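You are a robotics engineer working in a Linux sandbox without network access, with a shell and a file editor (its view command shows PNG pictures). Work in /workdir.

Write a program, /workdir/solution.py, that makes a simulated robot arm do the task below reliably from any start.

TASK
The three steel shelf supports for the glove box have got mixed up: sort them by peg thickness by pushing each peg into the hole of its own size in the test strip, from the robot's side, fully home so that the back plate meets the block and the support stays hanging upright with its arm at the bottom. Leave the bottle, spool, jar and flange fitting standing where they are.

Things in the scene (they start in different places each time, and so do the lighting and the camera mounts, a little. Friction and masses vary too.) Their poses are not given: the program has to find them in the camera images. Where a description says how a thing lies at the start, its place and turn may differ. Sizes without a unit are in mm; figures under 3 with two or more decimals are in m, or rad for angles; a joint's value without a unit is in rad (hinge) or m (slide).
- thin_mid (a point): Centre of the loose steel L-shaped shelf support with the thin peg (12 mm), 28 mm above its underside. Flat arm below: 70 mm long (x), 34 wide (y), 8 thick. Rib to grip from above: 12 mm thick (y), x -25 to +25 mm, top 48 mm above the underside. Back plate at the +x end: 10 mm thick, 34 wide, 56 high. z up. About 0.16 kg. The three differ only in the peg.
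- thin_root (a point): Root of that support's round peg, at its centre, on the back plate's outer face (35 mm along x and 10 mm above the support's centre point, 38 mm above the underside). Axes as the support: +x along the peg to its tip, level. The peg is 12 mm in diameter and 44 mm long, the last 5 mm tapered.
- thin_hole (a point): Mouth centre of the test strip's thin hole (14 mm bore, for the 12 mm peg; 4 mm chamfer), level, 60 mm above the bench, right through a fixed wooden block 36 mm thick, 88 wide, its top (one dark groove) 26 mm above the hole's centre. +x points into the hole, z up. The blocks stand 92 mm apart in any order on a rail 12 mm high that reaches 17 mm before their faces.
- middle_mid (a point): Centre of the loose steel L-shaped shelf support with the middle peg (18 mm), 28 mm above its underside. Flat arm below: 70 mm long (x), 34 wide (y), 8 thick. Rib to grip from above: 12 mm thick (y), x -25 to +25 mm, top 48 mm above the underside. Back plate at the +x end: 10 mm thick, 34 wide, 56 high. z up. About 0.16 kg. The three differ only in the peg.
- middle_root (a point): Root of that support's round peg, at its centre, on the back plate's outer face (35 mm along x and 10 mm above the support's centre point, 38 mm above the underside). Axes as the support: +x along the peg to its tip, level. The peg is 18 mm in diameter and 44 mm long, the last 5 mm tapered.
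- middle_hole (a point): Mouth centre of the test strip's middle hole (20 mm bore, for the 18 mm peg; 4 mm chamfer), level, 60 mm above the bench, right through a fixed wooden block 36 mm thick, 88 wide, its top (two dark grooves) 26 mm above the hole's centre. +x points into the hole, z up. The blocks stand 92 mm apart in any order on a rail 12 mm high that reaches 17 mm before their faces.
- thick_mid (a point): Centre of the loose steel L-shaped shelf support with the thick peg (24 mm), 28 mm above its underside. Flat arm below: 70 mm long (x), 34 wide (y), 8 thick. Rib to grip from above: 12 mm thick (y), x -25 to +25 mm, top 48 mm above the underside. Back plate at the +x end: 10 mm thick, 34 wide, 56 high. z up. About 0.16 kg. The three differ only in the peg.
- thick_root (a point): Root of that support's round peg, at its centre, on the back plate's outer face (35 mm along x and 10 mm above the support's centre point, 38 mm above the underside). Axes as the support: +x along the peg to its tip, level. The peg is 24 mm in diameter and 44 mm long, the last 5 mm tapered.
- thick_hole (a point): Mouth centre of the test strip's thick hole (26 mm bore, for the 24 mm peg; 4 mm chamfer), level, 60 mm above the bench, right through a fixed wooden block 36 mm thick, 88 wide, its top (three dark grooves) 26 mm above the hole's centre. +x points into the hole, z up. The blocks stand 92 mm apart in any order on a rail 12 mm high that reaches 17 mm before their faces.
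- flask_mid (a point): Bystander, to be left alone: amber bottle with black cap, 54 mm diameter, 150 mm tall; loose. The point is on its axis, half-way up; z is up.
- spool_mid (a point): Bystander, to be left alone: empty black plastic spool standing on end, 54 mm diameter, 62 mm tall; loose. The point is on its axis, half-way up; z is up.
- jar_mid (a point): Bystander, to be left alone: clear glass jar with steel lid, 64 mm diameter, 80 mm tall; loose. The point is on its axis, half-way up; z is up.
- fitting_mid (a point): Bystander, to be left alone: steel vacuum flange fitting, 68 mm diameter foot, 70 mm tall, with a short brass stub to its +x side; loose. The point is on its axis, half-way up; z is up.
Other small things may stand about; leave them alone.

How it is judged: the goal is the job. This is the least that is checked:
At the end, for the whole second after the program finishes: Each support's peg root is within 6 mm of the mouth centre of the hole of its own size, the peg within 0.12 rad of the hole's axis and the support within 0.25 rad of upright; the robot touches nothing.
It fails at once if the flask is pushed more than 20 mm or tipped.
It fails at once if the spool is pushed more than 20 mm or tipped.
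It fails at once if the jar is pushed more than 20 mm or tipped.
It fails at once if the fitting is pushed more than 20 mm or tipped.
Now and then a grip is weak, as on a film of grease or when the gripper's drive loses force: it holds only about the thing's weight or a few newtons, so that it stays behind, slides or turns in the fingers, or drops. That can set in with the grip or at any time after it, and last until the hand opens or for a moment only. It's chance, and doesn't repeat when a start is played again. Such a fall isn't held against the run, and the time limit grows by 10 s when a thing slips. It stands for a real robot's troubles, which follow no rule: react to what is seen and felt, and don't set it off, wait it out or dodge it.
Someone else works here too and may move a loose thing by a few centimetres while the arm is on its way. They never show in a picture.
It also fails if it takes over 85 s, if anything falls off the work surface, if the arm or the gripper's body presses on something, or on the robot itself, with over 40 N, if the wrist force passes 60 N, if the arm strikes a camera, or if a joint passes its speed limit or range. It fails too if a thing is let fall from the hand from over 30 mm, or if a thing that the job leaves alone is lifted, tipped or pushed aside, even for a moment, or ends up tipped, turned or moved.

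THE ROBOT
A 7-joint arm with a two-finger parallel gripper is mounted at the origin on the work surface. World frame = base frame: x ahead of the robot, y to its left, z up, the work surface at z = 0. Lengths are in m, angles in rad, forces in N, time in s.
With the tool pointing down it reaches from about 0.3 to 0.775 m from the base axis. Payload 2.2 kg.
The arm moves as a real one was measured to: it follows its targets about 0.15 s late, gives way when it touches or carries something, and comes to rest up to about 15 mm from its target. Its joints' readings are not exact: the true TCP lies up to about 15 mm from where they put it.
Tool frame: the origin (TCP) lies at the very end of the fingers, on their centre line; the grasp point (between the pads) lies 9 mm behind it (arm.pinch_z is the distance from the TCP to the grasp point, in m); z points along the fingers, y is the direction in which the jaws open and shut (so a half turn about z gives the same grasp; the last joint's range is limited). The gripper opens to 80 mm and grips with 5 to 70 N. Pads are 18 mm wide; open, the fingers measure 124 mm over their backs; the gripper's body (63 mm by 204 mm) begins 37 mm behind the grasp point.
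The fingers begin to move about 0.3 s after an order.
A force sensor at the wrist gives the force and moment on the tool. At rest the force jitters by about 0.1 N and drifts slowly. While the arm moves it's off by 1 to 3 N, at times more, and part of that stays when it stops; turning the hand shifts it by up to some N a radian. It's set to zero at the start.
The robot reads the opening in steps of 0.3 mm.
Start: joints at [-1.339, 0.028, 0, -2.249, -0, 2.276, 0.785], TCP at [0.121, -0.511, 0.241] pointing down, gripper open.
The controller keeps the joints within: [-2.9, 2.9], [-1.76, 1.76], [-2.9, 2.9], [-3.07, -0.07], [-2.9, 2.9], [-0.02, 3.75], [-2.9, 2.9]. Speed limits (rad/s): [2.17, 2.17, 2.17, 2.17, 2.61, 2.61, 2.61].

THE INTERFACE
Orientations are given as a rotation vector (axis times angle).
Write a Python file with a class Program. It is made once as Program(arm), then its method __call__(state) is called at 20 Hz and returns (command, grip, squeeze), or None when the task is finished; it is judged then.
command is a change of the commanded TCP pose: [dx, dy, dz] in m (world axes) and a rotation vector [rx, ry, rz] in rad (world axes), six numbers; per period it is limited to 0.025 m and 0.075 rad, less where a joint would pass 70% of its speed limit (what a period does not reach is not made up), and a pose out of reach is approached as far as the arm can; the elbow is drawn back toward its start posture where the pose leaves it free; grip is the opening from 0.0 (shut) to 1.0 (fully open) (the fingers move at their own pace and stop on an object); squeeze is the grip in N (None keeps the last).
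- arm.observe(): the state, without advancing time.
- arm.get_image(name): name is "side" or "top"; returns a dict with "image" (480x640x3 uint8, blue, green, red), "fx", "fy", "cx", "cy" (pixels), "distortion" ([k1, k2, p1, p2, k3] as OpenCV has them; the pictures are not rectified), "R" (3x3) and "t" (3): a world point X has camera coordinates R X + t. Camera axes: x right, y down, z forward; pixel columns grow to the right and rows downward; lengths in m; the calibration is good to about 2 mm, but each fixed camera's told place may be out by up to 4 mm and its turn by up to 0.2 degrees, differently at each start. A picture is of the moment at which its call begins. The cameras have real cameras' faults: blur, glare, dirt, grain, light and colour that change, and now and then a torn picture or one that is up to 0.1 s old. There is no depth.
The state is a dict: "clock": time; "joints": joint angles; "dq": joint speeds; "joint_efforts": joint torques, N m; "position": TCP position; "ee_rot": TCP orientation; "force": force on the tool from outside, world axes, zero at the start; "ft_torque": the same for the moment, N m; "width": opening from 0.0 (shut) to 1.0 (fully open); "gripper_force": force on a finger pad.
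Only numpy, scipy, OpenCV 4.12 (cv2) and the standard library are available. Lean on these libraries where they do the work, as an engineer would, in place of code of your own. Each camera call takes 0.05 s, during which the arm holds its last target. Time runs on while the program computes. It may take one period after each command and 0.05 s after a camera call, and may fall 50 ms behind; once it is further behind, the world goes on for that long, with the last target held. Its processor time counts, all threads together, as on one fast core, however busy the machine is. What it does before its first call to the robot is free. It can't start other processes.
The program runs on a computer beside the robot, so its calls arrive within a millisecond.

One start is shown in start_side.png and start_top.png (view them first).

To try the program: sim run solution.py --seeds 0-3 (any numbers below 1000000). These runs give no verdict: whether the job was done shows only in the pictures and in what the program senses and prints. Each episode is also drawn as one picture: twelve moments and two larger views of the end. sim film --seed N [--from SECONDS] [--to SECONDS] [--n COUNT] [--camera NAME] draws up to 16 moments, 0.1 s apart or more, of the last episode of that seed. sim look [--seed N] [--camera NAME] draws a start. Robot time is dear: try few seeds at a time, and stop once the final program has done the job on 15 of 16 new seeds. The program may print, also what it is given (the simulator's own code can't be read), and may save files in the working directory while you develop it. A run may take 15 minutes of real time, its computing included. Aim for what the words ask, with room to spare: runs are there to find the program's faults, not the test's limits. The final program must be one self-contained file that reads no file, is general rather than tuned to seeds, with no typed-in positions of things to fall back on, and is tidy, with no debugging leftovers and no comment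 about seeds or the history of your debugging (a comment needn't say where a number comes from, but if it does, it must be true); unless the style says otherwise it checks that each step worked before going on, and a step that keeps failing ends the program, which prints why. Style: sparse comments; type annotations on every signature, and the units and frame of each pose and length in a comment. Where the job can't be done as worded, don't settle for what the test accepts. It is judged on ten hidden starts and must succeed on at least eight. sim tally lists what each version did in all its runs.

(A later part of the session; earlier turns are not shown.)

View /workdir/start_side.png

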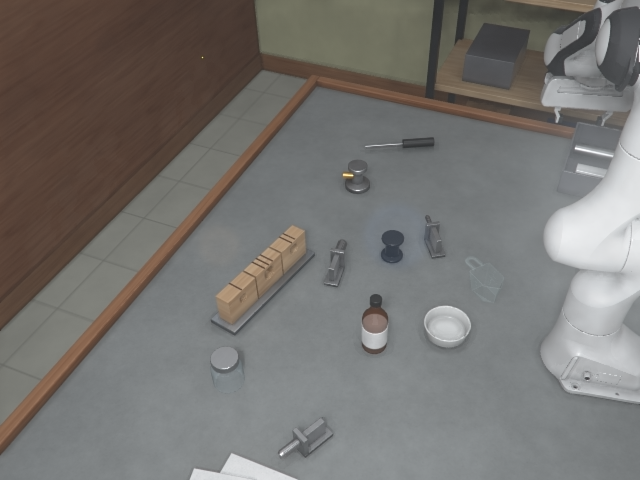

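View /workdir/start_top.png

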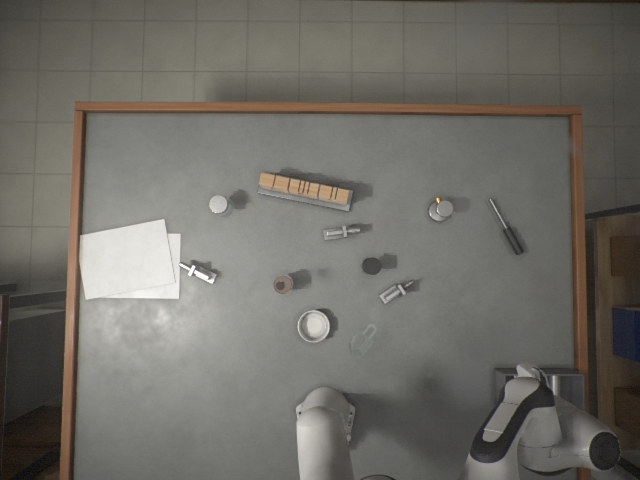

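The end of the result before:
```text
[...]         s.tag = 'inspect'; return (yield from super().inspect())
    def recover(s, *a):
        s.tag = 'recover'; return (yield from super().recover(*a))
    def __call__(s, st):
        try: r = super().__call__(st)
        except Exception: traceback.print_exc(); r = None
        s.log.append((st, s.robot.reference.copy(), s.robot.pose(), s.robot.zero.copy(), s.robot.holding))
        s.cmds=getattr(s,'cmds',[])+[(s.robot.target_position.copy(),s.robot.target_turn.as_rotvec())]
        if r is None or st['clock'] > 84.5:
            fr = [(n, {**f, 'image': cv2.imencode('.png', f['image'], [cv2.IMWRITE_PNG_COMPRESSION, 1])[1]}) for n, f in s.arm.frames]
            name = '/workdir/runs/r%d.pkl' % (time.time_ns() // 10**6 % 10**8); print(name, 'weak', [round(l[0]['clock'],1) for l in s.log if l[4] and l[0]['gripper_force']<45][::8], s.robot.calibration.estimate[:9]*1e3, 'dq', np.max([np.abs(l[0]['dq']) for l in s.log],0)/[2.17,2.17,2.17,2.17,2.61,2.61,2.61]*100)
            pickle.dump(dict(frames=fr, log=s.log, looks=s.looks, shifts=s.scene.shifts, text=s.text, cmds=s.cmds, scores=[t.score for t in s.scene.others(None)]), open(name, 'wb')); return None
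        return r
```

```bash
cd /workdir && head -c 28000 p1.py
```

```bash
cd /workdir && tail -c +28001 p1.py; cat rl.py; cat s13.py; ls -t runs | head -20
```

```text
"""Sorts three shelf supports into the holes of the test strip.

Units are m, rad, N and s. The world frame is the robot's base frame as the cameras see it.
A place is (x, y, z, yaw) in the world. A support's frame has its origin in the middle of its
underside and x along the peg; the strip's lies on the bench under the middle hole's mouth, x inward.
A fallen support's place is the point on the bench under its middle, with x along the peg.
A hand pose is the TCP's (x, y, z, yaw, pitch) in the world; yaw is not wrapped, so it fixes joint 7.
"""
from __future__ import annotations

import itertools
from collections import Counter, deque
from dataclasses import dataclass
from functools import cached_property, partial
from typing import Any, Callable, Generator, Optional, Sequence

import cv2
import numpy as np
from scipy import ndimage
from scipy.spatial.transform import Rotation

cv2.setNumThreads(1)
np.ones(30_000_000, np.uint8)  # freeing one large block makes the allocator reuse picture-sized ones

Array = np.ndarray
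Edges = tuple[Array, Array]  # points and unit tangents, m, in a thing's own frame
Model = Callable[[Array], Edges]  # the edges seen from an eye point in that frame
Steps = Generator[tuple, None, Any]

NAMES = ("thin", "middle", "thick")
SIZINGS = list(itertools.permutations(range(3)))

# Support frame, m. A box is its low and its high corner.
PEG_RADII = (0.006, 0.009, 0.012)
PEG_Z, PEG_ROOT, PEG_TIP = 0.038, 0.035, 0.079
SUPPORT_BOXES = np.array([[[-35, -17, 0], [35, 17, 8]], [[-25, -6, 0], [25, 6, 48]],
                          [[25, -17, 0], [35, 17, 56]]]) / 1000
SUPPORT_SOLID = np.vstack([SUPPORT_BOXES, [[[PEG_ROOT, -0.012, 0.026], [PEG_TIP, 0.012, 0.050]]]])
RIB, PLATE = 0.012, 0.010

# Strip frame, m.
HOLE_Z, HOLE_PITCH, BLOCK_TOP = 0.060, 0.092, 0.086
STRIP_BOXES = np.array([[[0, -136, 12], [36, 136, 86]]]) / 1000

# Tool frame, m: the gripper's body, which thickens toward the flange, and the wrist.
HAND_BOXES = np.array([[[-22, -104, -138], [22, 104, -46]], [[-27, -65, -112], [27, 65, -68]],
                       [[-32, -40, -112], [32, 40, -88]], [[-45, -90, -300], [45, 90, -112]]]) / 1000
FULL_OPENING = 0.080
# Each link's modified Denavit-Hartenberg a (m), d (m) and alpha (rad).
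LINKS = ((0, 0.333, 0), (0, 0, -np.pi / 2), (0, 0.316, np.pi / 2), (0.0825, 0, np.pi / 2),
         (-0.0825, 0.384, -np.pi / 2), (0, 0, np.pi / 2), (0.088, 0, np.pi / 2))

WORKSPACE = np.array([[0.22, -0.56], [0.80, 0.56]])  # world x, y of the searched part of the bench, m
CELL = 0.003  # m


class Setback(Exception):
    """A step that did not work."""


# ---------------------------------------------------------------- geometry

def wrap(angle: Any) -> Any:
    return (angle + np.pi) % (2 * np.pi) - np.pi


def turn(yaw: Any, pitch: Any = 0.0) -> Array:
    """Rotation matrices: a yaw about z, then a pitch about the new y."""
    return Rotation.from_euler("ZY", np.stack(np.broadcast_arrays(yaw, pitch), -1)).as_matrix()


def tool_axes(poses: Array) -> Array:
    return turn(poses[..., 3], poses[..., 4]) * [1, -1, -1]


def to_world(place: Array, points: Array) -> Array:
    return points @ turn(place[3]).T + place[:3]


def shifted(place: Array, x: float, y: float, z: float) -> Array:
    """A place moved along its own axes, m."""
    return np.r_[to_world(place, np.array([x, y, z])), place[3]]


def box_distance(points: Array, boxes: Array) -> Array:
    """Signed distance from each point to the nearest box, m."""
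    nearest = np.inf
    for low, high in boxes.astype(np.float32):
        x, y, z = (np.abs(points[..., i] - (low[i] + high[i]) / 2) - (high[i] - low[i]) / 2 for i in range(3))
        outside = np.sqrt(np.maximum(x, 0) ** 2 + np.maximum(y, 0) ** 2 + np.maximum(z, 0) ** 2)
        nearest = np.minimum(nearest, outside + np.minimum(np.maximum(np.maximum(x, y), z), 0))
    return nearest


def box_corners(box: Array) -> Array:
    return np.array(list(itertools.product(*box.T)))


def hidden(points: Array, eye: Array, boxes: Array) -> Array:
    """Whether the boxes stand between each point and the eye, all in one frame."""
    ray = (eye - points)[:, None, None, :] + 1e-9
    t = (boxes + np.array([[2e-4], [-2e-4]]) - points[:, None, None, :]) / ray
    return (np.maximum(t.min(2).max(-1), 0) < t.max(2).min(-1)).any(-1)


def finger_boxes(opening: float) -> Array:
    """Both fingers in the tool frame, m."""
    return np.array([[[-0.0105, opening / 2, -0.046], [0.0105, opening / 2 + 0.024, 0]],
                     [[-0.0105, -opening / 2 - 0.024, -0.046], [0.0105, -opening / 2, 0]]])


def joint_frames(joints: Array) -> Array:
    """The seven joints' 4x4 frames in the world."""
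    frame, frames = np.eye(4), []
    for (a, d, alpha), q in zip(LINKS, joints):
        ca, sa, cq, sq = np.cos(alpha), np.sin(alpha), np.cos(q), np.sin(q)
        frame = frame @ [[cq, -sq, 0, a], [sq * ca, cq * ca, -sa, -sa * d],
                         [sq * sa, cq * sa, ca, ca * d], [0, 0, 0, 1]]
        frames.append(frame)
    return np.array(frames)


# ---------------------------------------------------------------- edge models

def join(*parts: Edges) -> Edges:
    return np.vstack([p for p, _ in parts]), np.vstack([t for _, t in parts])


def select(edges: Edges, keep: Array) -> Edges:
    return edges[0][keep], edges[1][keep]


def line(start: Sequence[float], end: Sequence[float], step: float = 0.003) -> Edges:
    span = np.subtract(end, start)
    n = max(1, round(np.linalg.norm(span) / step))
    return start + np.outer((np.arange(n) + 0.5) / n, span), np.tile(span / np.linalg.norm(span), (n, 1))


def arc(radius: float, z: float, middle: float = 0.0, half: float = np.pi, step: float = 0.004) -> Edges:
    a = middle + np.arange(-half, half, step / radius)
    return np.c_[radius * np.cos(a), radius * np.sin(a), np.full_like(a, z)], np.c_[-np.sin(a), np.cos(a), 0 * a]


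def box_edges(boxes: Array, step: float) -> Edges:
    """The outer creases of a union of boxes."""
    parts = []
    for box, axis in itertools.product(boxes, range(3)):
        u, v, w = np.roll(np.eye(3), -axis, 0)
        for a, b in itertools.product(box, box):
            edge = line(box[0] * u + a * v + b * w, box[1] * u + a * v + b * w, step)
            probes = edge[0][:, None] + 1e-4 * np.array([v + w, v - w, w - v, -v - w])
            parts.append(select(edge, (box_distance(probes, boxes) < 0).sum(1) == 1))
    return join(*parts)


SUPPORT_EDGES = box_edges(SUPPORT_BOXES, 0.003)
STRIP_EDGES = box_edges(STRIP_BOXES, 0.004)


def across_peg(eye: Array) -> Array:
    across = np.array([0, PEG_Z - eye[2], eye[1]])
    return across / np.linalg.norm(across)


def support_model(eye: Array, radius: float = PEG_RADII[1]) -> Edges:
    core = np.array([[[PEG_ROOT, -0.8 * radius, PEG_Z - 0.8 * radius], [PEG_TIP, 0.8 * radius, PEG_Z + 0.8 * radius]]])
    body = select(SUPPORT_EDGES, ~hidden(SUPPORT_EDGES[0], eye, np.vstack([SUPPORT_BOXES, core])))
    peg = join(*(line(side + [PEG_ROOT + 0.002, 0, PEG_Z], side + [PEG_TIP - 0.005, 0, PEG_Z])
                 for side in np.outer([radius, -radius], across_peg(eye))))
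    return join(body, select(peg, ~hidden(peg[0], eye, SUPPORT_BOXES)))


def lying(side: int) -> tuple[Array, Array]:
    """A support's axes and origin (m) in the frame of its place, when it stands (side 0) or lies with side * y up."""
    return Rotation.from_rotvec([side * np.pi / 2, 0, 0]).as_matrix(), np.array([0, 0.024 * side, 0.017 * abs(side)])


def lying_model(eye: Array, side: int) -> Edges:
    axes, origin = lying(side)
    points, tangents = support_model((eye - origin) @ axes)
    return points @ axes.T + origin, tangents @ axes.T


def hung_model(eye: Array) -> Edges:
    edges = support_model(eye)
    return select(edges, edges[0][:, 0] < PEG_ROOT + 0.001)


def strip_model(eye: Array) -> Edges:
    return select(STRIP_EDGES, ~hidden(STRIP_EDGES[0], eye, STRIP_BOXES) & (STRIP_EDGES[0][:, 2] > 0.013))


def round_model(eye: Array, top: tuple[float, float], rims: Sequence[tuple[float, float]]) -> Edges:
    """An upright round thing: its top ring and the near halves of lower rims, each (radius, height) in m."""
    return join(arc(*top), *(arc(*rim, np.arctan2(eye[1], eye[0]), np.pi / 2) for rim in rims))


def cap_model(eye: Array) -> Edges:
    """The slanted dark cap on top of the wrist, in the frame of joint 7 before it turns."""
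    points, tangents = arc(0.0333, 0)
    slant = turn(0.0, -0.2)
    return points @ slant.T + [-0.0008, 0.0015, -0.0716], tangents @ slant.T


def hand_model(eye: Array, opening: float) -> Edges:
    """The lower outline of the gripper's body and the finger pads, in the tool frame."""
    x, y, z = 0.0165, 0.0988, -0.0475
    sx, sy = np.sign(eye[:2])
    outline = [line([sx * x, 0.008 - y, z], [sx * x, y - 0.008, z], 0.004),
               line([0.004 - x, sy * y, z], [x - 0.004, sy * y, z], 0.004)]
    outline += [line([s * sx * x, -s * sy * y, z - 0.006], [s * sx * 0.0185, -s * sy * y, z - 0.04], 0.004)
                for s in (-1, 1)]
    pad = np.array([[-0.0075, opening / 2, -0.014], [0.0075, opening / 2 + 0.0089, 0]])
    back = np.array([[-0.0075, opening / 2 + 0.0089, z], [0.0075, opening / 2 + 0.0147, 0]])
    pads, backs = (np.array([box, np.sort(box * [1, -1, 1], 0)]) for box in (pad, back))
    edges = box_edges(pads, 0.003)
    solids = np.vstack([pads, backs, [[[-x, -y, -0.1], [x, y, z]]]])
    return join(*outline, select(edges, ~hidden(edges[0], eye, solids)))


def ring_balls(*rings: tuple[float, float]) -> Array:
    """Small balls just inside rings, each (radius, height) in m."""
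    points = np.vstack([arc(radius - 0.004, z - 0.004, step=0.008)[0] for radius, z in rings])
    return np.pad(points, ((0, 0), (0, 1)), constant_values=0.004)


# Balls are rows (x, y, z, radius) that stand in for a thing's solid, m.
SUPPORT_BALLS = np.vstack([np.pad(box_edges(SUPPORT_BOXES, 0.011)[0], ((0, 0), (0, 1))),
                           [[x, 0, PEG_Z, 0.012] for x in (0.045, 0.057, 0.069)]])
STRIP_BALLS = np.array([[x, y, z, 0] for x, z in ((0, BLOCK_TOP), (0.036, BLOCK_TOP), (0, 0.045), (-0.017, 0.012))
                        for y in np.linspace(-0.136, 0.136, 19)])
BOTTLE_BALLS = np.array([[0, 0, z, r] for z, r in ((0.02, 0.028), (0.038, 0.028), (0.056, 0.028), (0.074, 0.028),
                                                   (0.09, 0.028), (0.12, 0.015), (0.14, 0.016))])
BYSTANDERS = {
    "spool": (partial(round_model, top=(0.027, 0.061), rims=[(0.0265, 0.002)]),
              ring_balls((0.028, 0.062), (0.012, 0.062), (0.017, 0.03), (0.028, 0.008))),
    "bottle": (partial(round_model, top=(0.012, 0.149),
                       rims=[(0.012, 0.136), (0.0265, 0.073), (0.027, 0.020), (0.026, 0.002)]), BOTTLE_BALLS),
    "fitting": (partial(round_model, top=(0.026, 0.070), rims=[(0.034, 0.0), (0.033, 0.008)]),
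                ring_balls((0.028, 0.070), (0.012, 0.070), (0.042, 0.05), (0.035, 0.01))),
    "jar": (partial(round_model, top=(0.029, 0.080), rims=[(0.029, 0.069)]),
            ring_balls((0.031, 0.080), (0.014, 0.080), (0.033, 0.06), (0.033, 0.03), (0.033, 0.008))),
}


@dataclass(eq=False)
class Thing:
    name: str
    model: Model
    shape: Array  # balls in its own frame
    place: Array
    score: float = 0.0  # edge agreement when first found
    side: int = 0  # as for lying
    seen: bool = True  # when last looked for

    def lay(self, side: int) -> None:
        """Notes that a support stands, or on which side it lies."""
        axes, origin = lying(side)
        self.side, self.model = side, partial(lying_model, side=side)
        self.shape = np.c_[SUPPORT_BALLS[:, :3] @ axes.T + origin, SUPPORT_BALLS[:, 3]]

    def balls(self) -> Array:
        return np.c_[to_world(self.place, self.shape[:, :3]), self.shape[:, 3]]


# ---------------------------------------------------------------- vision

def edge_field(log_image: Array, pixel: float, knee: Optional[float] = None) -> tuple[Array, float]:
    """Saturating edge strength times the cosine and sine of twice the gradient's angle, and where it saturates."""
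    gx = cv2.Scharr(log_image, cv2.CV_32F, 1, 0, scale=1 / (32 * pixel))
    gy = cv2.Scharr(log_image, cv2.CV_32F, 0, 1, scale=1 / (32 * pixel))
    size = cv2.magnitude(gx, gy)
    knee = knee or 0.04 + 2 * float(np.median(size[::7, ::7]))
    gain = 1 / ((size + 0.3 * knee) * (size + knee))
    return cv2.merge([(gx * gx - gy * gy) * gain, 2 * gx * gy * gain]), knee


class View:
    """The median of a camera's pictures, undistorted at twice the size; shift (world, m) corrects its place."""
    SIZE = (1280, 960)

    def __init__(self, frames: list[dict], shift: Array) -> None:
        first, rotation = frames[0], np.asarray(frames[0]["R"])
        lens = np.array([[first["fx"], 0, first["cx"]], [0, first["fy"], first["cy"]], [0, 0, 1]])
        doubled = np.array([[2, 0, 0.5], [0, 2, 0.5], [0, 0, 1]]) @ lens
        self.eye = -rotation.T @ first["t"]
        self.matrix = doubled @ np.c_[rotation, first["t"]]
        self.move(shift)
        a, b, c = ([f["image"] for f in frames] * 3)[:3]
        image = np.maximum(np.minimum(a, b), np.minimum(np.maximum(a, b), c))
        maps = cv2.initUndistortRectifyMap(lens, np.asarray(first["distortion"]), None, doubled,
                                           self.SIZE, cv2.CV_16SC2)
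        self.undistort = partial(cv2.remap, map1=maps[0], map2=maps[1], interpolation=cv2.INTER_CUBIC,
                                 borderMode=cv2.BORDER_REPLICATE)
        self.image = image.astype(np.float32)
        grey = np.log(cv2.cvtColor(self.image, cv2.COLOR_BGR2GRAY) + 20)
        self.log = cv2.GaussianBlur(self.undistort(grey), (0, 0), 0.8)
        self.field, self.knee = edge_field(self.log, 0.5)
        self.clear = np.ones(self.log.shape, np.uint8)

    @cached_property
    def warmth(self) -> Array:
        """How much redder than blue each pixel is."""
        blue, green, red = cv2.split(self.image)
        return self.undistort((red - blue) / (red + green + blue + 30))

    def move(self, shift: Array) -> None:
        self.eye = self.eye + shift
        self.matrix[:, 3] -= self.matrix[:, :3] @ shift

    def project(self, points: Array) -> Array:
        h = points @ self.matrix[:, :3].T + self.matrix[:, 3]
        return h[..., :2] / h[..., 2:]

    def sample(self, image: Array, points: Array) -> Array:
        return cv2.remap(image, self.project(points).astype(np.float32), None, cv2.INTER_LINEAR)

    def plan(self, image: Array, low: Array, shape: Sequence[int], z: float) -> Array:
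        """The plane at height z in cells, rows along world x and columns along world y from low."""
        cells = np.array([[0, CELL, low[0]], [CELL, 0, low[1]], [0, 0, z], [0, 0, 1]])
        return cv2.warpPerspective(image, self.matrix @ cells, (int(shape[1]), int(shape[0])),
                                   flags=cv2.INTER_LINEAR | cv2.WARP_INVERSE_MAP, borderMode=cv2.BORDER_REPLICATE)

    def blank(self, solids: Sequence[Array]) -> None:
        """Ignores the picture behind convex solids, each given by world points."""
        for points in solids:
            cv2.fillConvexPoly(self.clear, cv2.convexHull(np.rint(self.project(points)).astype(np.int32)), 0)
        self.field = cv2.bitwise_and(self.field, self.field, mask=self.clear)

    def edges(self, model: Model, origin: Array, axes: Array) -> Edges:
        eye = (self.eye - origin) @ axes
        edges = model(eye)
        return select(edges, np.abs(edges[1] @ eye) < 0.9 * np.linalg.norm(eye))

    def agreement(self, edges: Edges, origins: Array, axes: Array) -> tuple[Array, Array]:
        """For each pose, the summed agreement of picture and model edges, and the number of points in sight."""
        points, tangents = edges
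        m = (self.matrix[:, :3] @ np.broadcast_to(axes, (len(origins), 3, 3))).astype(np.float32)
        h = points.astype(np.float32) @ m.transpose(0, 2, 1)
        h += (origins @ self.matrix[:, :3].T + self.matrix[:, 3]).astype(np.float32)[:, None]
        pixels = h[..., :2] / h[..., 2:]
        t = tangents @ m[0].T
        dx, dy = (t[:, :2] - pixels[0] * t[:, 2:]).T
        wanted = np.c_[dy * dy - dx * dx, -2 * dx * dy] / (dx * dx + dy * dy + 1e-9)[:, None]
        field = cv2.remap(self.field, pixels, None, cv2.INTER_LINEAR)
        in_sight = cv2.remap(self.clear, pixels, None, cv2.INTER_NEAREST)
        return field.reshape(len(origins), -1) @ wanted.ravel().astype(np.float32), in_sight.sum(1)


def climb(score: Callable[[Array], Array], start: Array, steps: Sequence[float],
          rounds: int = 3, reach: int = 2) -> tuple[Array, float]:
    """Maximises a batch score on ever finer grids, the first of them reach steps wide."""
    best, value = np.asarray(start, float), 0.0
    for i in range(rounds):
        offsets = sorted(range(-reach, reach + 1), key=abs) if i == 0 else (0, -1, 1, -2, 2)
        trials = best + np.array(list(itertools.product(*(offsets if s else [0] for s in steps)))) * steps * 0.5 ** i
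        values = score(trials)
        best, value = trials[values.argmax()], float(values.max())
    return best, value


def mean_agreement(views: Sequence[View], edges: Sequence[Edges], origins: Array, axes: Array) -> Array:
    """Agreement per model point in sight, discounted where few are."""
    total, count = np.sum([v.agreement(e, origins, axes) for v, e in zip(views, edges)], 0)
    return total / np.maximum(count, 0.3 * sum(len(e[0]) for e in edges))


def fit(views: Sequence[View], model: Model, place: Array, steps: Sequence[float],
        rounds: int = 3, reach: int = 2) -> tuple[Array, float]:
    """Refines a place and gives its score."""
    edges = [v.edges(model, place[:3], turn(place[3])) for v in views]
    return climb(lambda p: mean_agreement(views, edges, p[:, :3], turn(p[:, 3])), place, steps, rounds, reach)


def share_in_sight(views: Sequence[View], thing: Thing) -> float:
    """The share of a thing's edges that the better placed camera can see."""
    axes = turn(thing.place[3])
    edges = [v.edges(thing.model, thing.place[:3], axes) for v in views]
    return max(v.agreement(e, thing.place[None, :3], axes)[1][0] / len(e[0]) for v, e in zip(views, edges))


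def fit_tilted(views: Sequence[View], model: Model, place: Array, pivot: Array, pitches: Sequence[float],
               steps: Sequence[float], reach: int) -> tuple[Array, float, float]:
    """A support's best shift from a place (its own axes, m), its pitch about a pivot in its frame, and the score."""
    level, found = turn(place[3]), []
    for pitch in pitches:
        axes = turn(place[3], pitch)
        origin = to_world(place, pivot) - axes @ pivot
        edges = [v.edges(model, origin, axes) for v in views]
        shift, score = climb(lambda s: mean_agreement(views, edges, origin + s @ level.T, axes),
                             np.zeros(3), steps, 2, reach)
        found.append((shift, pitch, score))
    return max(found, key=lambda f: f[2])


class Search:
    """Scores a model's level edges at every cell of a window of the bench (world x, y from low to high)."""
    PAD = 30  # cells

    def __init__(self, views: Sequence[View], low: Array, high: Array) -> None:
        self.views, self.low = views, low
        self.centre = np.r_[(low + high) / 2, 0]
        self.shape = tuple(((high - low) / CELL).astype(int))
        self.cells = low + CELL * np.moveaxis(np.indices(self.shape), 0, -1)
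        self.fields: dict[tuple[View, int], Sequence[Array]] = {}

    def field(self, view: View, z_mm: int) -> Sequence[Array]:
        if (view, z_mm) not in self.fields:
            log, clear = (view.plan(image, self.low - self.PAD * CELL, np.add(self.shape, 2 * self.PAD), z_mm / 1000)
                          for image in (view.log, view.clear))
            self.fields[view, z_mm] = [layer * clear for layer in cv2.split(edge_field(log, 1.0, view.knee)[0])]
        return self.fields[view, z_mm]

    def scores(self, model: Model, yaw: float) -> Array:
        """Edges along and across the thing count apart, so that a long straight edge scores little."""
        totals, axes = np.zeros((2, *self.shape), np.float32), turn(yaw)
        for view in self.views:
            edges = model((view.eye - self.centre) @ axes)
            for axis, total in enumerate(totals):
                points, tangents = (a[::2] @ axes.T for a in select(edges, np.abs(edges[1][:, axis]) > 0.71))
                offsets = np.rint(points[:, :2] / CELL).astype(int) + self.PAD
                for (row, col), z, (tx, ty, _) in zip(offsets.tolist(), points[:, 2], tangents.tolist()):
                    window = np.s_[row:row + self.shape[0], col:col + self.shape[1]]
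                    for layer, wanted in zip(self.field(view, 2 * round(z * 500)), (tx * tx - ty * ty, -2 * tx * ty)):
                        cv2.scaleAdd(layer[window], wanted / len(points), total, total)
        return totals[0] + totals[1] + 2 * np.minimum(*totals)

    def find(self, model: Model, yaws: Array, others: Sequence[Thing], tries: int) -> list[tuple[Array, float]]:
        """The likeliest places with their scores, best first, away from the other things."""
        taken = np.ones(self.shape, np.uint8)
        for thing in others:
            outline = (np.vstack([thing.balls()[:, :2], thing.place[:2]]) - self.low)[:, ::-1] / CELL
            cv2.fillConvexPoly(taken, cv2.convexHull(np.rint(outline).astype(np.int32)), 0)
        free = cv2.distanceTransform(taken, cv2.DIST_L2, 3) * CELL > 0.018
        stack = np.array([self.scores(model, yaw) for yaw in yaws]) * free
        found = []
        for _ in range(tries):
            k, row, col = np.unravel_index(stack.argmax(), stack.shape)
            start = np.r_[self.cells[row, col], 0, yaws[k]]
            found.append(fit(self.views, model, start, [0.002, 0.002, 0, 0.04 * (len(yaws) > 1)]))
            stack[np.abs(wrap(yaws - yaws[k])) < 0.6, max(row - 6, 0):row + 7, max(col - 6, 0):col + 7] = -1
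        return sorted(found, key=lambda f: -f[1])


def rough_strip(views: Sequence[View]) -> Array:
    """The place where the strip's top, and not its surroundings, is most the colour of wood in all views."""
    wood = 0
    for view in views:
        warmth = view.plan(view.warmth, WORKSPACE[0], (WORKSPACE[1] - WORKSPACE[0]) / CELL, BLOCK_TOP)
        warmth = cv2.pyrDown(warmth - np.median(warmth))
        wood += np.clip(warmth / (0.6 * ndimage.uniform_filter(warmth, (4, 20)).max()), 0, 1)
    cells = np.moveaxis(np.indices((57, 57)) - 28, 0, -1) * 2 * CELL
    found = []
    for yaw in np.arange(-0.6, 0.61, 0.04):
        across, along = np.moveaxis(np.abs(cells @ turn(yaw)[:2, :2]), -1, 0)
        top, around = (np.clip((x - across) / 0.006, 0, 1) * (along < y) for x, y in ((0.021, 0.136), (0.033, 0.16)))
        scores = cv2.filter2D(wood ** 2, -1, (3 * top - around) / top.sum(), borderType=cv2.BORDER_CONSTANT)
        _, score, _, (col, row) = cv2.minMaxLoc(scores)
        found.append((score, np.r_[WORKSPACE[0] + 2 * CELL * np.array([row, col]) - 0.018 * turn(yaw)[:2, 0], 0, yaw]))
    return max(found, key=lambda f: f[0])[1]


def read_grooves(views: Sequence[View], places: Sequence[Array]) -> tuple[tuple[int, ...], Array]:
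    """The holes' sizes from right to left, and the strip's place in each view, slid along it to match the grooves."""
    along, slides = np.arange(-250, 251), np.arange(-110, 110.1, 0.25)  # mm, strip frame
    top = np.stack(np.broadcast_arrays(np.arange(7, 30, 2)[:, None] / 1000, along / 1000, BLOCK_TOP), -1)
    profiles = [np.median(v.sample(v.log, to_world(p, top)), 0) for v, p in zip(views, places)]
    darkness = [np.sqrt(ndimage.grey_closing(p, 15) - p + 0.02) for p in profiles]
    matches = []
    for order in SIZINGS:
        grooves = [92 * (i - 1) + 14 * (g - size / 2) for i, size in enumerate(order) for g in range(size + 1)]
        matches.append([np.interp(np.add.outer(slides, grooves + [-46, 46]), along, d).mean(1) for d in darkness])
    agreed = ndimage.maximum_filter1d(np.array(matches), 81).sum(1)
    best, middle = np.unravel_index(agreed.argmax(), agreed.shape)
    slid = slides[(np.array(matches[best]) * (np.abs(slides - slides[middle]) <= 10)).argmax(1)] / 1000
    return SIZINGS[best], np.array([shifted(p, 0, s, 0) for p, s in zip(places, slid)])


def far_edge(view: View, place: Array) -> Array:
    """The strip's place, moved across so that its far edge lies where the colour of wood ends."""
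    across = np.arange(-22, 23) / 1000
    top = np.stack(np.broadcast_arrays(0.036 + across[:, None], np.arange(-0.12, 0.12, 0.004), BLOCK_TOP), -1)
    fall = ndimage.gaussian_filter1d(view.sample(view.warmth, to_world(place, top)).mean(1), 2, order=1)
    return shifted(place, across[fall.argmin()], 0, 0)


def find_strip(views: Sequence[View]) -> tuple[Thing, tuple[int, ...], Array]:
    """The strip, its holes' sizes, and the shifts (world, m) that make both cameras agree on it."""
    rough = rough_strip(views)
    order, places = read_grooves(views, [far_edge(v, rough) for v in views])
    for steps in ([0.0015, 0.001, 0, 0.025], [0.001, 0.001, 0, 0.006]):
        places, scores = zip(*(fit([v], strip_model, p, steps) for v, p in zip(views, places)))
        order, places = read_grooves(views, places)
    place = places.mean(0)
    if min(scores) < 0.12 or np.linalg.norm((place - places)[0, :2]) > 0.018:
        raise Setback("the cameras do not agree on the test strip")
    return Thing("strip", strip_model, STRIP_BALLS, place, min(scores)), order, (place - places)[:, :3]


def peg_features(view: View, place: Array) -> Array:
    """Edge strength, outward brightening and tip edges in 3 mm bands beside a peg's axis."""
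    place = (place + fit([view], support_model, place, [0.0007, 0.0007, 0, 0.012])[0]) / 2
    eye = (view.eye - place[:3]) @ turn(place[3])
    axis = np.array([[x / 1000, 0, PEG_Z] for x in range(38, 86)])
    offsets = np.arange(-20, 21)  # mm
    patch = view.sample(view.log, to_world(place, axis[:, None] + np.outer(offsets / 1000, across_peg(eye))))
    rows = ~hidden(axis, eye, SUPPORT_BOXES)[4:37]
    rows[-5:] = True
    slope = np.gradient(ndimage.uniform_filter1d(patch, 7, 0), axis=1)[4:37][rows]
    slope = (slope / (np.abs(slope) + 0.025)).mean(0)
    tip = np.abs(np.gradient(patch, axis=0))[34:45].max(0)
    profiles = ((np.abs(slope), (2, 3, 4, 5)), (slope * np.sign(offsets), (1, 2, 3, 4, 5)),
                (tip / (tip + 0.05), (1, 2, 3, 4)))
    return np.array([values[np.abs(offsets) // 3 == band].mean() for values, bands in profiles for band in bands])


# A logistic fit to labelled pictures: the log odds of each peg size against the thin one, per feature.
PEG_WEIGHTS = np.array([[0.0] * 13,
                        [0.5, 2.3, 0.8, 1.0, -1.4, -2.6, 0.3, -0.6, -1.1, 1.9, 2.8, 1.6, 0.4],
                        [-0.3, 2.7, 3.4, 1.7, 0.2, -5.2, -0.9, -0.6, -0.1, 1.9, 4.4, 4.0, 1.6]])

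ALL_YAWS = np.arange(48) * np.pi / 24


def overlap(a: Array, b: Array) -> bool:
    """Whether supports at two places would run through each other."""
    spine = np.array([[x, 0, 0] for x in np.linspace(-0.025, 0.07, 8)])
    return bool(np.linalg.norm(to_world(a, spine)[:, None] - to_world(b, spine), axis=-1).min() < 0.02)


class Scene:
    """What stands where, and which support has which peg."""

    def __init__(self, views: Sequence[View]) -> None:
        self.strip, self.holes, self.shifts = find_strip(views)
        for view, shift in zip(views, self.shifts):
            view.move(shift)
        search = Search(views, *WORKSPACE)
        self.bystanders: list[Thing] = []
        for name, (model, shape) in BYSTANDERS.items():
            place, score = search.find(model, np.zeros(1), [self.strip, *self.bystanders], 4)[0]
            if score < 0.2:
                raise Setback(f"the {name} is not in sight")
            self.bystanders.append(Thing(name, model, shape, p
```

```text
lace, score))
        self.supports: list[Thing] = []
        for place, score in search.find(support_model, ALL_YAWS, [self.strip, *self.bystanders], 16):
            if len(self.supports) < 3 and score > 0.18 and not any(overlap(place, s.place) for s in self.supports):
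                self.supports.append(Thing("support", support_model, SUPPORT_BALLS, place, score))
        if len(self.supports) < 3:
            raise Setback("not all three supports are in sight")
        self.starts = [s.place for s in self.supports]
        evidence = [PEG_WEIGHTS @ sum(peg_features(v, s.place) for v in views) for s in self.supports]
        self.odds = {sizing: sum(e[size] for e, size in zip(evidence, sizing)) for sizing in SIZINGS}

    def size(self, support: Thing) -> int:
        return max(self.odds, key=self.odds.get)[self.supports.index(support)]

    def rivals(self, support: Thing, sign: int) -> dict[tuple[int, ...], float]:
        """The sizings, with their log odds, that give the support a thicker (sign 1) or a thinner (-1) peg."""
        index, size = self.supports.index(support), self.size(support)
        return {sizing: odds for sizing, odds in self.odds.items() if sign * (sizing[index] - size) > 0}

    def may_be(self, support: Thing, sign: int, doubt: float) -> bool:
        """Whether such a rival comes within doubt (log odds) of the likeliest sizing."""
        return max(self.rivals(support, sign).values(), default=-np.inf) > max(self.odds.values()) - doubt

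    def seat(self, support: Thing) -> None:
        """Notes that the support is in its hole, which settles its size."""
        index, size = self.supports.index(support), self.size(support)
        self.odds = {sizing: odds for sizing, odds in self.odds.items() if sizing[index] == size}
        support.place = self.home(support)

    def home(self, support: Thing) -> Array:
        """The place of a support when it is fully in its hole."""
        across = HOLE_PITCH * (self.holes.index(self.size(support)) - 1)
        return shifted(self.strip.place, -PEG_ROOT, across, HOLE_Z - PEG_Z)

    def others(self, thing: Optional[Thing]) -> list[Thing]:
        return [t for t in (self.strip, *self.bystanders, *self.supports) if t is not thing]

    def obstacles(self, *ignored: Thing) -> Array:
        return np.vstack([t.balls() for t in self.others(None) if t not in ignored])

    def follow(self, views: Sequence[View], thing: Thing) -> None:
        """Updates the place of a thing on the bench, which may have been moved, and notes if it was made out."""
        thing.seen = share_in_sight(views, thing) > 0.4
        if not thing.seen:
            return
        turns = thing in self.supports
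        place, score = fit(views, thing.model, thing.place, [0.001, 0.001, 0, 0.015 * turns], 2)
        if score < 0.85 * thing.score:
            search = Search(views, thing.place[:2] - 0.066, thing.place[:2] + 0.066)
            yaws = thing.place[3] + (0.13 * np.arange(-5, 6) if turns else np.zeros(1))
            moved, better = search.find(thing.model, yaws, self.others(thing), 3)[0]
            if better > max(1.2 * score, 0.68 * thing.score):
                thing.place = moved
                return
        thing.seen = score > 0.55 * thing.score
        if turns and score > 0.7 * thing.score:
            thing.place = (2 * thing.place + place) / 3


# ---------------------------------------------------------------- hand-eye calibration

class Calibration:
    """Least-squares estimate of 7 joint offsets, the base's x, y, and each camera's shift and turn."""
    PRIOR = np.r_[[0.006] * 7, 0.004, 0.004, ([0.003] * 3 + [0.002] * 3) * 2]  # standard deviations, rad and m

    def __init__(self) -> None:
        self.estimate = np.zeros(len(self.PRIOR))
        self.rows: list[Array] = []
        self.values: list[Array] = []

    def anchor(self, views: Sequence[View], point: Array) -> None:
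        """Notes a world point (m) that both cameras see in its right place."""
        self.rows = [self.sideways(v, point) @ self.camera_rows(i, v, point) / 0.0007 for i, v in enumerate(views)]
        self.values = [np.zeros(2) for _ in views]

    @staticmethod
    def sideways(view: View, point: Array) -> Array:
        """Two world directions square to the line of sight."""
        return np.linalg.svd((point - view.eye)[None])[2][1:]

    def camera_rows(self, index: int, view: View, point: Array) -> Array:
        rows = np.zeros((3, len(self.PRIOR)))
        rows[:, 9 + 6 * index:15 + 6 * index] = np.c_[np.eye(3), np.cross(np.eye(3), point - view.eye).T]
        return rows

    def arm_rows(self, frames: Array, point: Array) -> Array:
        rows = np.zeros((3, len(self.PRIOR)))
        rows[:, :9] = np.c_[np.cross(frames[:, :3, 2], point - frames[:, :3, 3]).T, np.eye(3, 2)]
        return rows

    def tool(self, state: dict) -> tuple[Array, Array]:
        """The corrected TCP position (world, m) and axes."""
        frames = joint_frames(state["joints"])
        twist = Rotation.from_rotvec(self.estimate[:7] @ frames[:, :3, 2])
        return (state["position"] + self.arm_rows(frames, state["position"]) @ self.estimate,
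                (twist * Rotation.from_rotvec(state["ee_rot"])).as_matrix())

    def seen(self) -> bool:
        return len(self.rows) > 3

    def update(self, views: Sequence[View], state: dict) -> None:
        frames = joint_frames(state["joints"])
        wrist = frames[6, :3, 3], frames[6, :3, :3] @ turn(-state["joints"][6])
        tool = state["position"], Rotation.from_rotvec(state["ee_rot"]).as_matrix()
        span = 0.009 if self.seen() else 0.02
        sway = 0.02 * np.abs(state["dq"][:6]).max()  # m
        for index, view in enumerate(views):
            self.measure(index, view, frames, cap_model, *wrist, span, 0.45, np.hypot(0.0008, sway))
        self.solve()
        hand = partial(hand_model, opening=state["width"] * FULL_OPENING)
        self.measure(1, views[1], frames, hand, *tool, 0.006, 0.3, np.hypot(0.0015, sway))
        self.solve()

    def measure(self, index: int, view: View, frames: Array, model: Model, origin: Array, axes: Array,
                span: float, least: float, sigma: float) -> None:
        """Looks for a part of the robot within span (m) of where it is expected, and notes its shift."""
        edges = view.edges(model, origin, axes)
        point = origin + axes @ edges[0].mean(0)
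        sideways = self.sideways(view, point)
        rows = sideways @ (self.arm_rows(frames, point) + self.camera_rows(index, view, point))
        shift, score = climb(lambda s: mean_agreement([view], [edges], origin + s @ sideways, axes),
                             rows @ self.estimate, [0.0015, 0.0015], 3, round(span / 0.0015))
        if score > least:
            self.rows.append(rows / sigma)
            self.values.append(shift / sigma)

    def solve(self) -> None:
        rows, values = np.vstack(self.rows), np.hstack(self.values)
        weights = np.ones(len(values))
        for _ in range(6):
            normal = (rows.T * weights) @ rows + np.diag(self.PRIOR ** -2.0)
            self.estimate = np.linalg.solve(normal, rows.T @ (weights * values))
            weights = 1 / (1 + ((values - rows @ self.estimate) / 1.5) ** 2)


BALL = np.array([p for p in itertools.product((-1.0, 0, 1), repeat=3) if any(p)])
BALL /= np.linalg.norm(BALL, axis=1)[:, None]


def arm_solids(joints: Array, position: Array, axes: Array, opening: float) -> list[Array]:
    """World points whose convex hulls cover the arm and the hand."""
    frames = joint_frames(joints)
    shoulder, elbow, wrist, above_hand = frames[[1, 3, 5, 6], :3, 3]
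    forearm = wrist + 0.075 * frames[4, :3, 1]
    limbs = [(shoulder, elbow, 0.11), (elbow, (elbow + forearm) / 2, 0.1), ((elbow + forearm) / 2, forearm, 0.062),
             (wrist, above_hand, 0.06), (above_hand - 0.06 * axes[:, 2], above_hand + 0.07 * axes[:, 2], 0.052)]
    parts = [box_corners(np.array([[-0.020, -0.102, -0.125], [0.020, 0.102, -0.046]]))]
    for finger in finger_boxes(opening):
        corners = box_corners(finger)
        tapered = (corners[:, 2] == 0) & (np.abs(corners[:, 1]) > opening / 2 + 0.01)
        corners[:, 1] -= 0.008 * np.sign(corners[:, 1]) * tapered
        parts.append(corners)
    return [np.vstack([a + r * BALL, b + r * BALL]) for a, b, r in limbs] + [p @ axes.T + position for p in parts]
import pickle,glob,sys,time
from core import *
np.set_printoptions(precision=1,suppress=True,linewidth=220)
def load(f):
    d=pickle.load(open(f,'rb'))
    for n,fr in d['frames']: fr['image']=cv2.imdecode(fr['image'],1)
    return d
def views(d,L,blank=True):
    fr=d['frames'][L['n']-2*L['count']:L['n']]
    vs=[View([f for n,f in fr if n==name],s) for name,s in zip(('top','side'),d['shifts'])]
    if blank:
        for v in vs: v.blank(arm_solids(L['st']['joints'],*L['tool'],L['st']['width']*.08))
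    return vs
def pic(v,p,pts=None,s=90,f=2):
    im=np.clip(v.undistort(v.image),0,255).astype(np.uint8); c=v.project(np.array(p)).round()
    im[(cv2.morphologyEx(v.clear,cv2.MORPH_GRADIENT,np.ones((2,2),np.uint8))>0)]=(255,128,0)
    im=cv2.resize(cv2.getRectSubPix(im,(2*s,2*s),tuple(c-.5)),None,fx=f,fy=f,interpolation=cv2.INTER_CUBIC)
    if pts is not None:
        for q in (v.project(pts)-c+s+.5)*f-.5: cv2.circle(im,(int(round(q[0])),int(round(q[1]))),0,(0,0,255),-1)
    return im
def trace(d,a,b,k=2):
    for st,ref,pose,z,h in d['log'][::k]:
        if a<=st['clock']<=b: print('%.2f'%st['clock'],ref*1e3,(pose-ref)*1e3,st['force']-z,'%.1f %.0f'%(st['width']*80,st['gripper_force']))
from rl import *
import core,sys,os; sys.modules['p1']=core
if not os.path.exists('data2/more.pkl'):
    SC=pickle.load(open('data/scenes.pkl','rb'))+[pickle.load(open('data2/sc105.pkl','rb'))]
    for f in sorted(glob.glob('data2/cap*')):
        d=pickle.load(open(f,'rb')); SC.append(Scene([View(d[n][:3],np.zeros(3)) for n in('top','side')]))
    pickle.dump(SC,open('data2/more.pkl','wb'))
src=open('core.py').read()
res=[]
for zs,ps in (("(0.029, 0.034)","(0, -0.13, 0.13, -0.26, 0.26)"),("(0.029, 0.034, 0.038)","(0, -0.13, 0.13, -0.26, 0.26)")):
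    ns={}; exec(src[src.index('def rib_grips'):src.index('RIB_GRIPS =')].replace("(0.029, 0.034)",zs).replace("(0, -0.13, 0.13, -0.26, 0.26)",ps),core.__dict__)
    core.RIB_GRIPS=core.rib_grips(); out=[]; t=time.process_time()
    for i,sc in enumerate(pickle.load(open('data2/more.pkl','rb'))):
        sc.starts=[s.place for s in sc.supports]
        for b in sc.bystanders: b.shape=BYSTANDERS[b.name][1]
        p=Program.__new__(Program); p.scene=sc; p.placed=set(); p.robot=type('R',(),{'reference':np.array([.5,0,.2,0,0])})
        for k in range(3):
            try: s,g=p.choose()
            except Setback: out.append((i,-9,0)); break
            out.append((i,round(g.gap*1e3),round(g.grip[1]*1e3))); s.place=sc.home(s); p.placed.add(s)
    print(len(core.RIB_GRIPS),time.process_time()-t,[o for o in out if o[1]<12],sum(o[2]==38 for o in out),len(out))
r27020954.pkl
r26940792.pkl
r26934828.pkl
```

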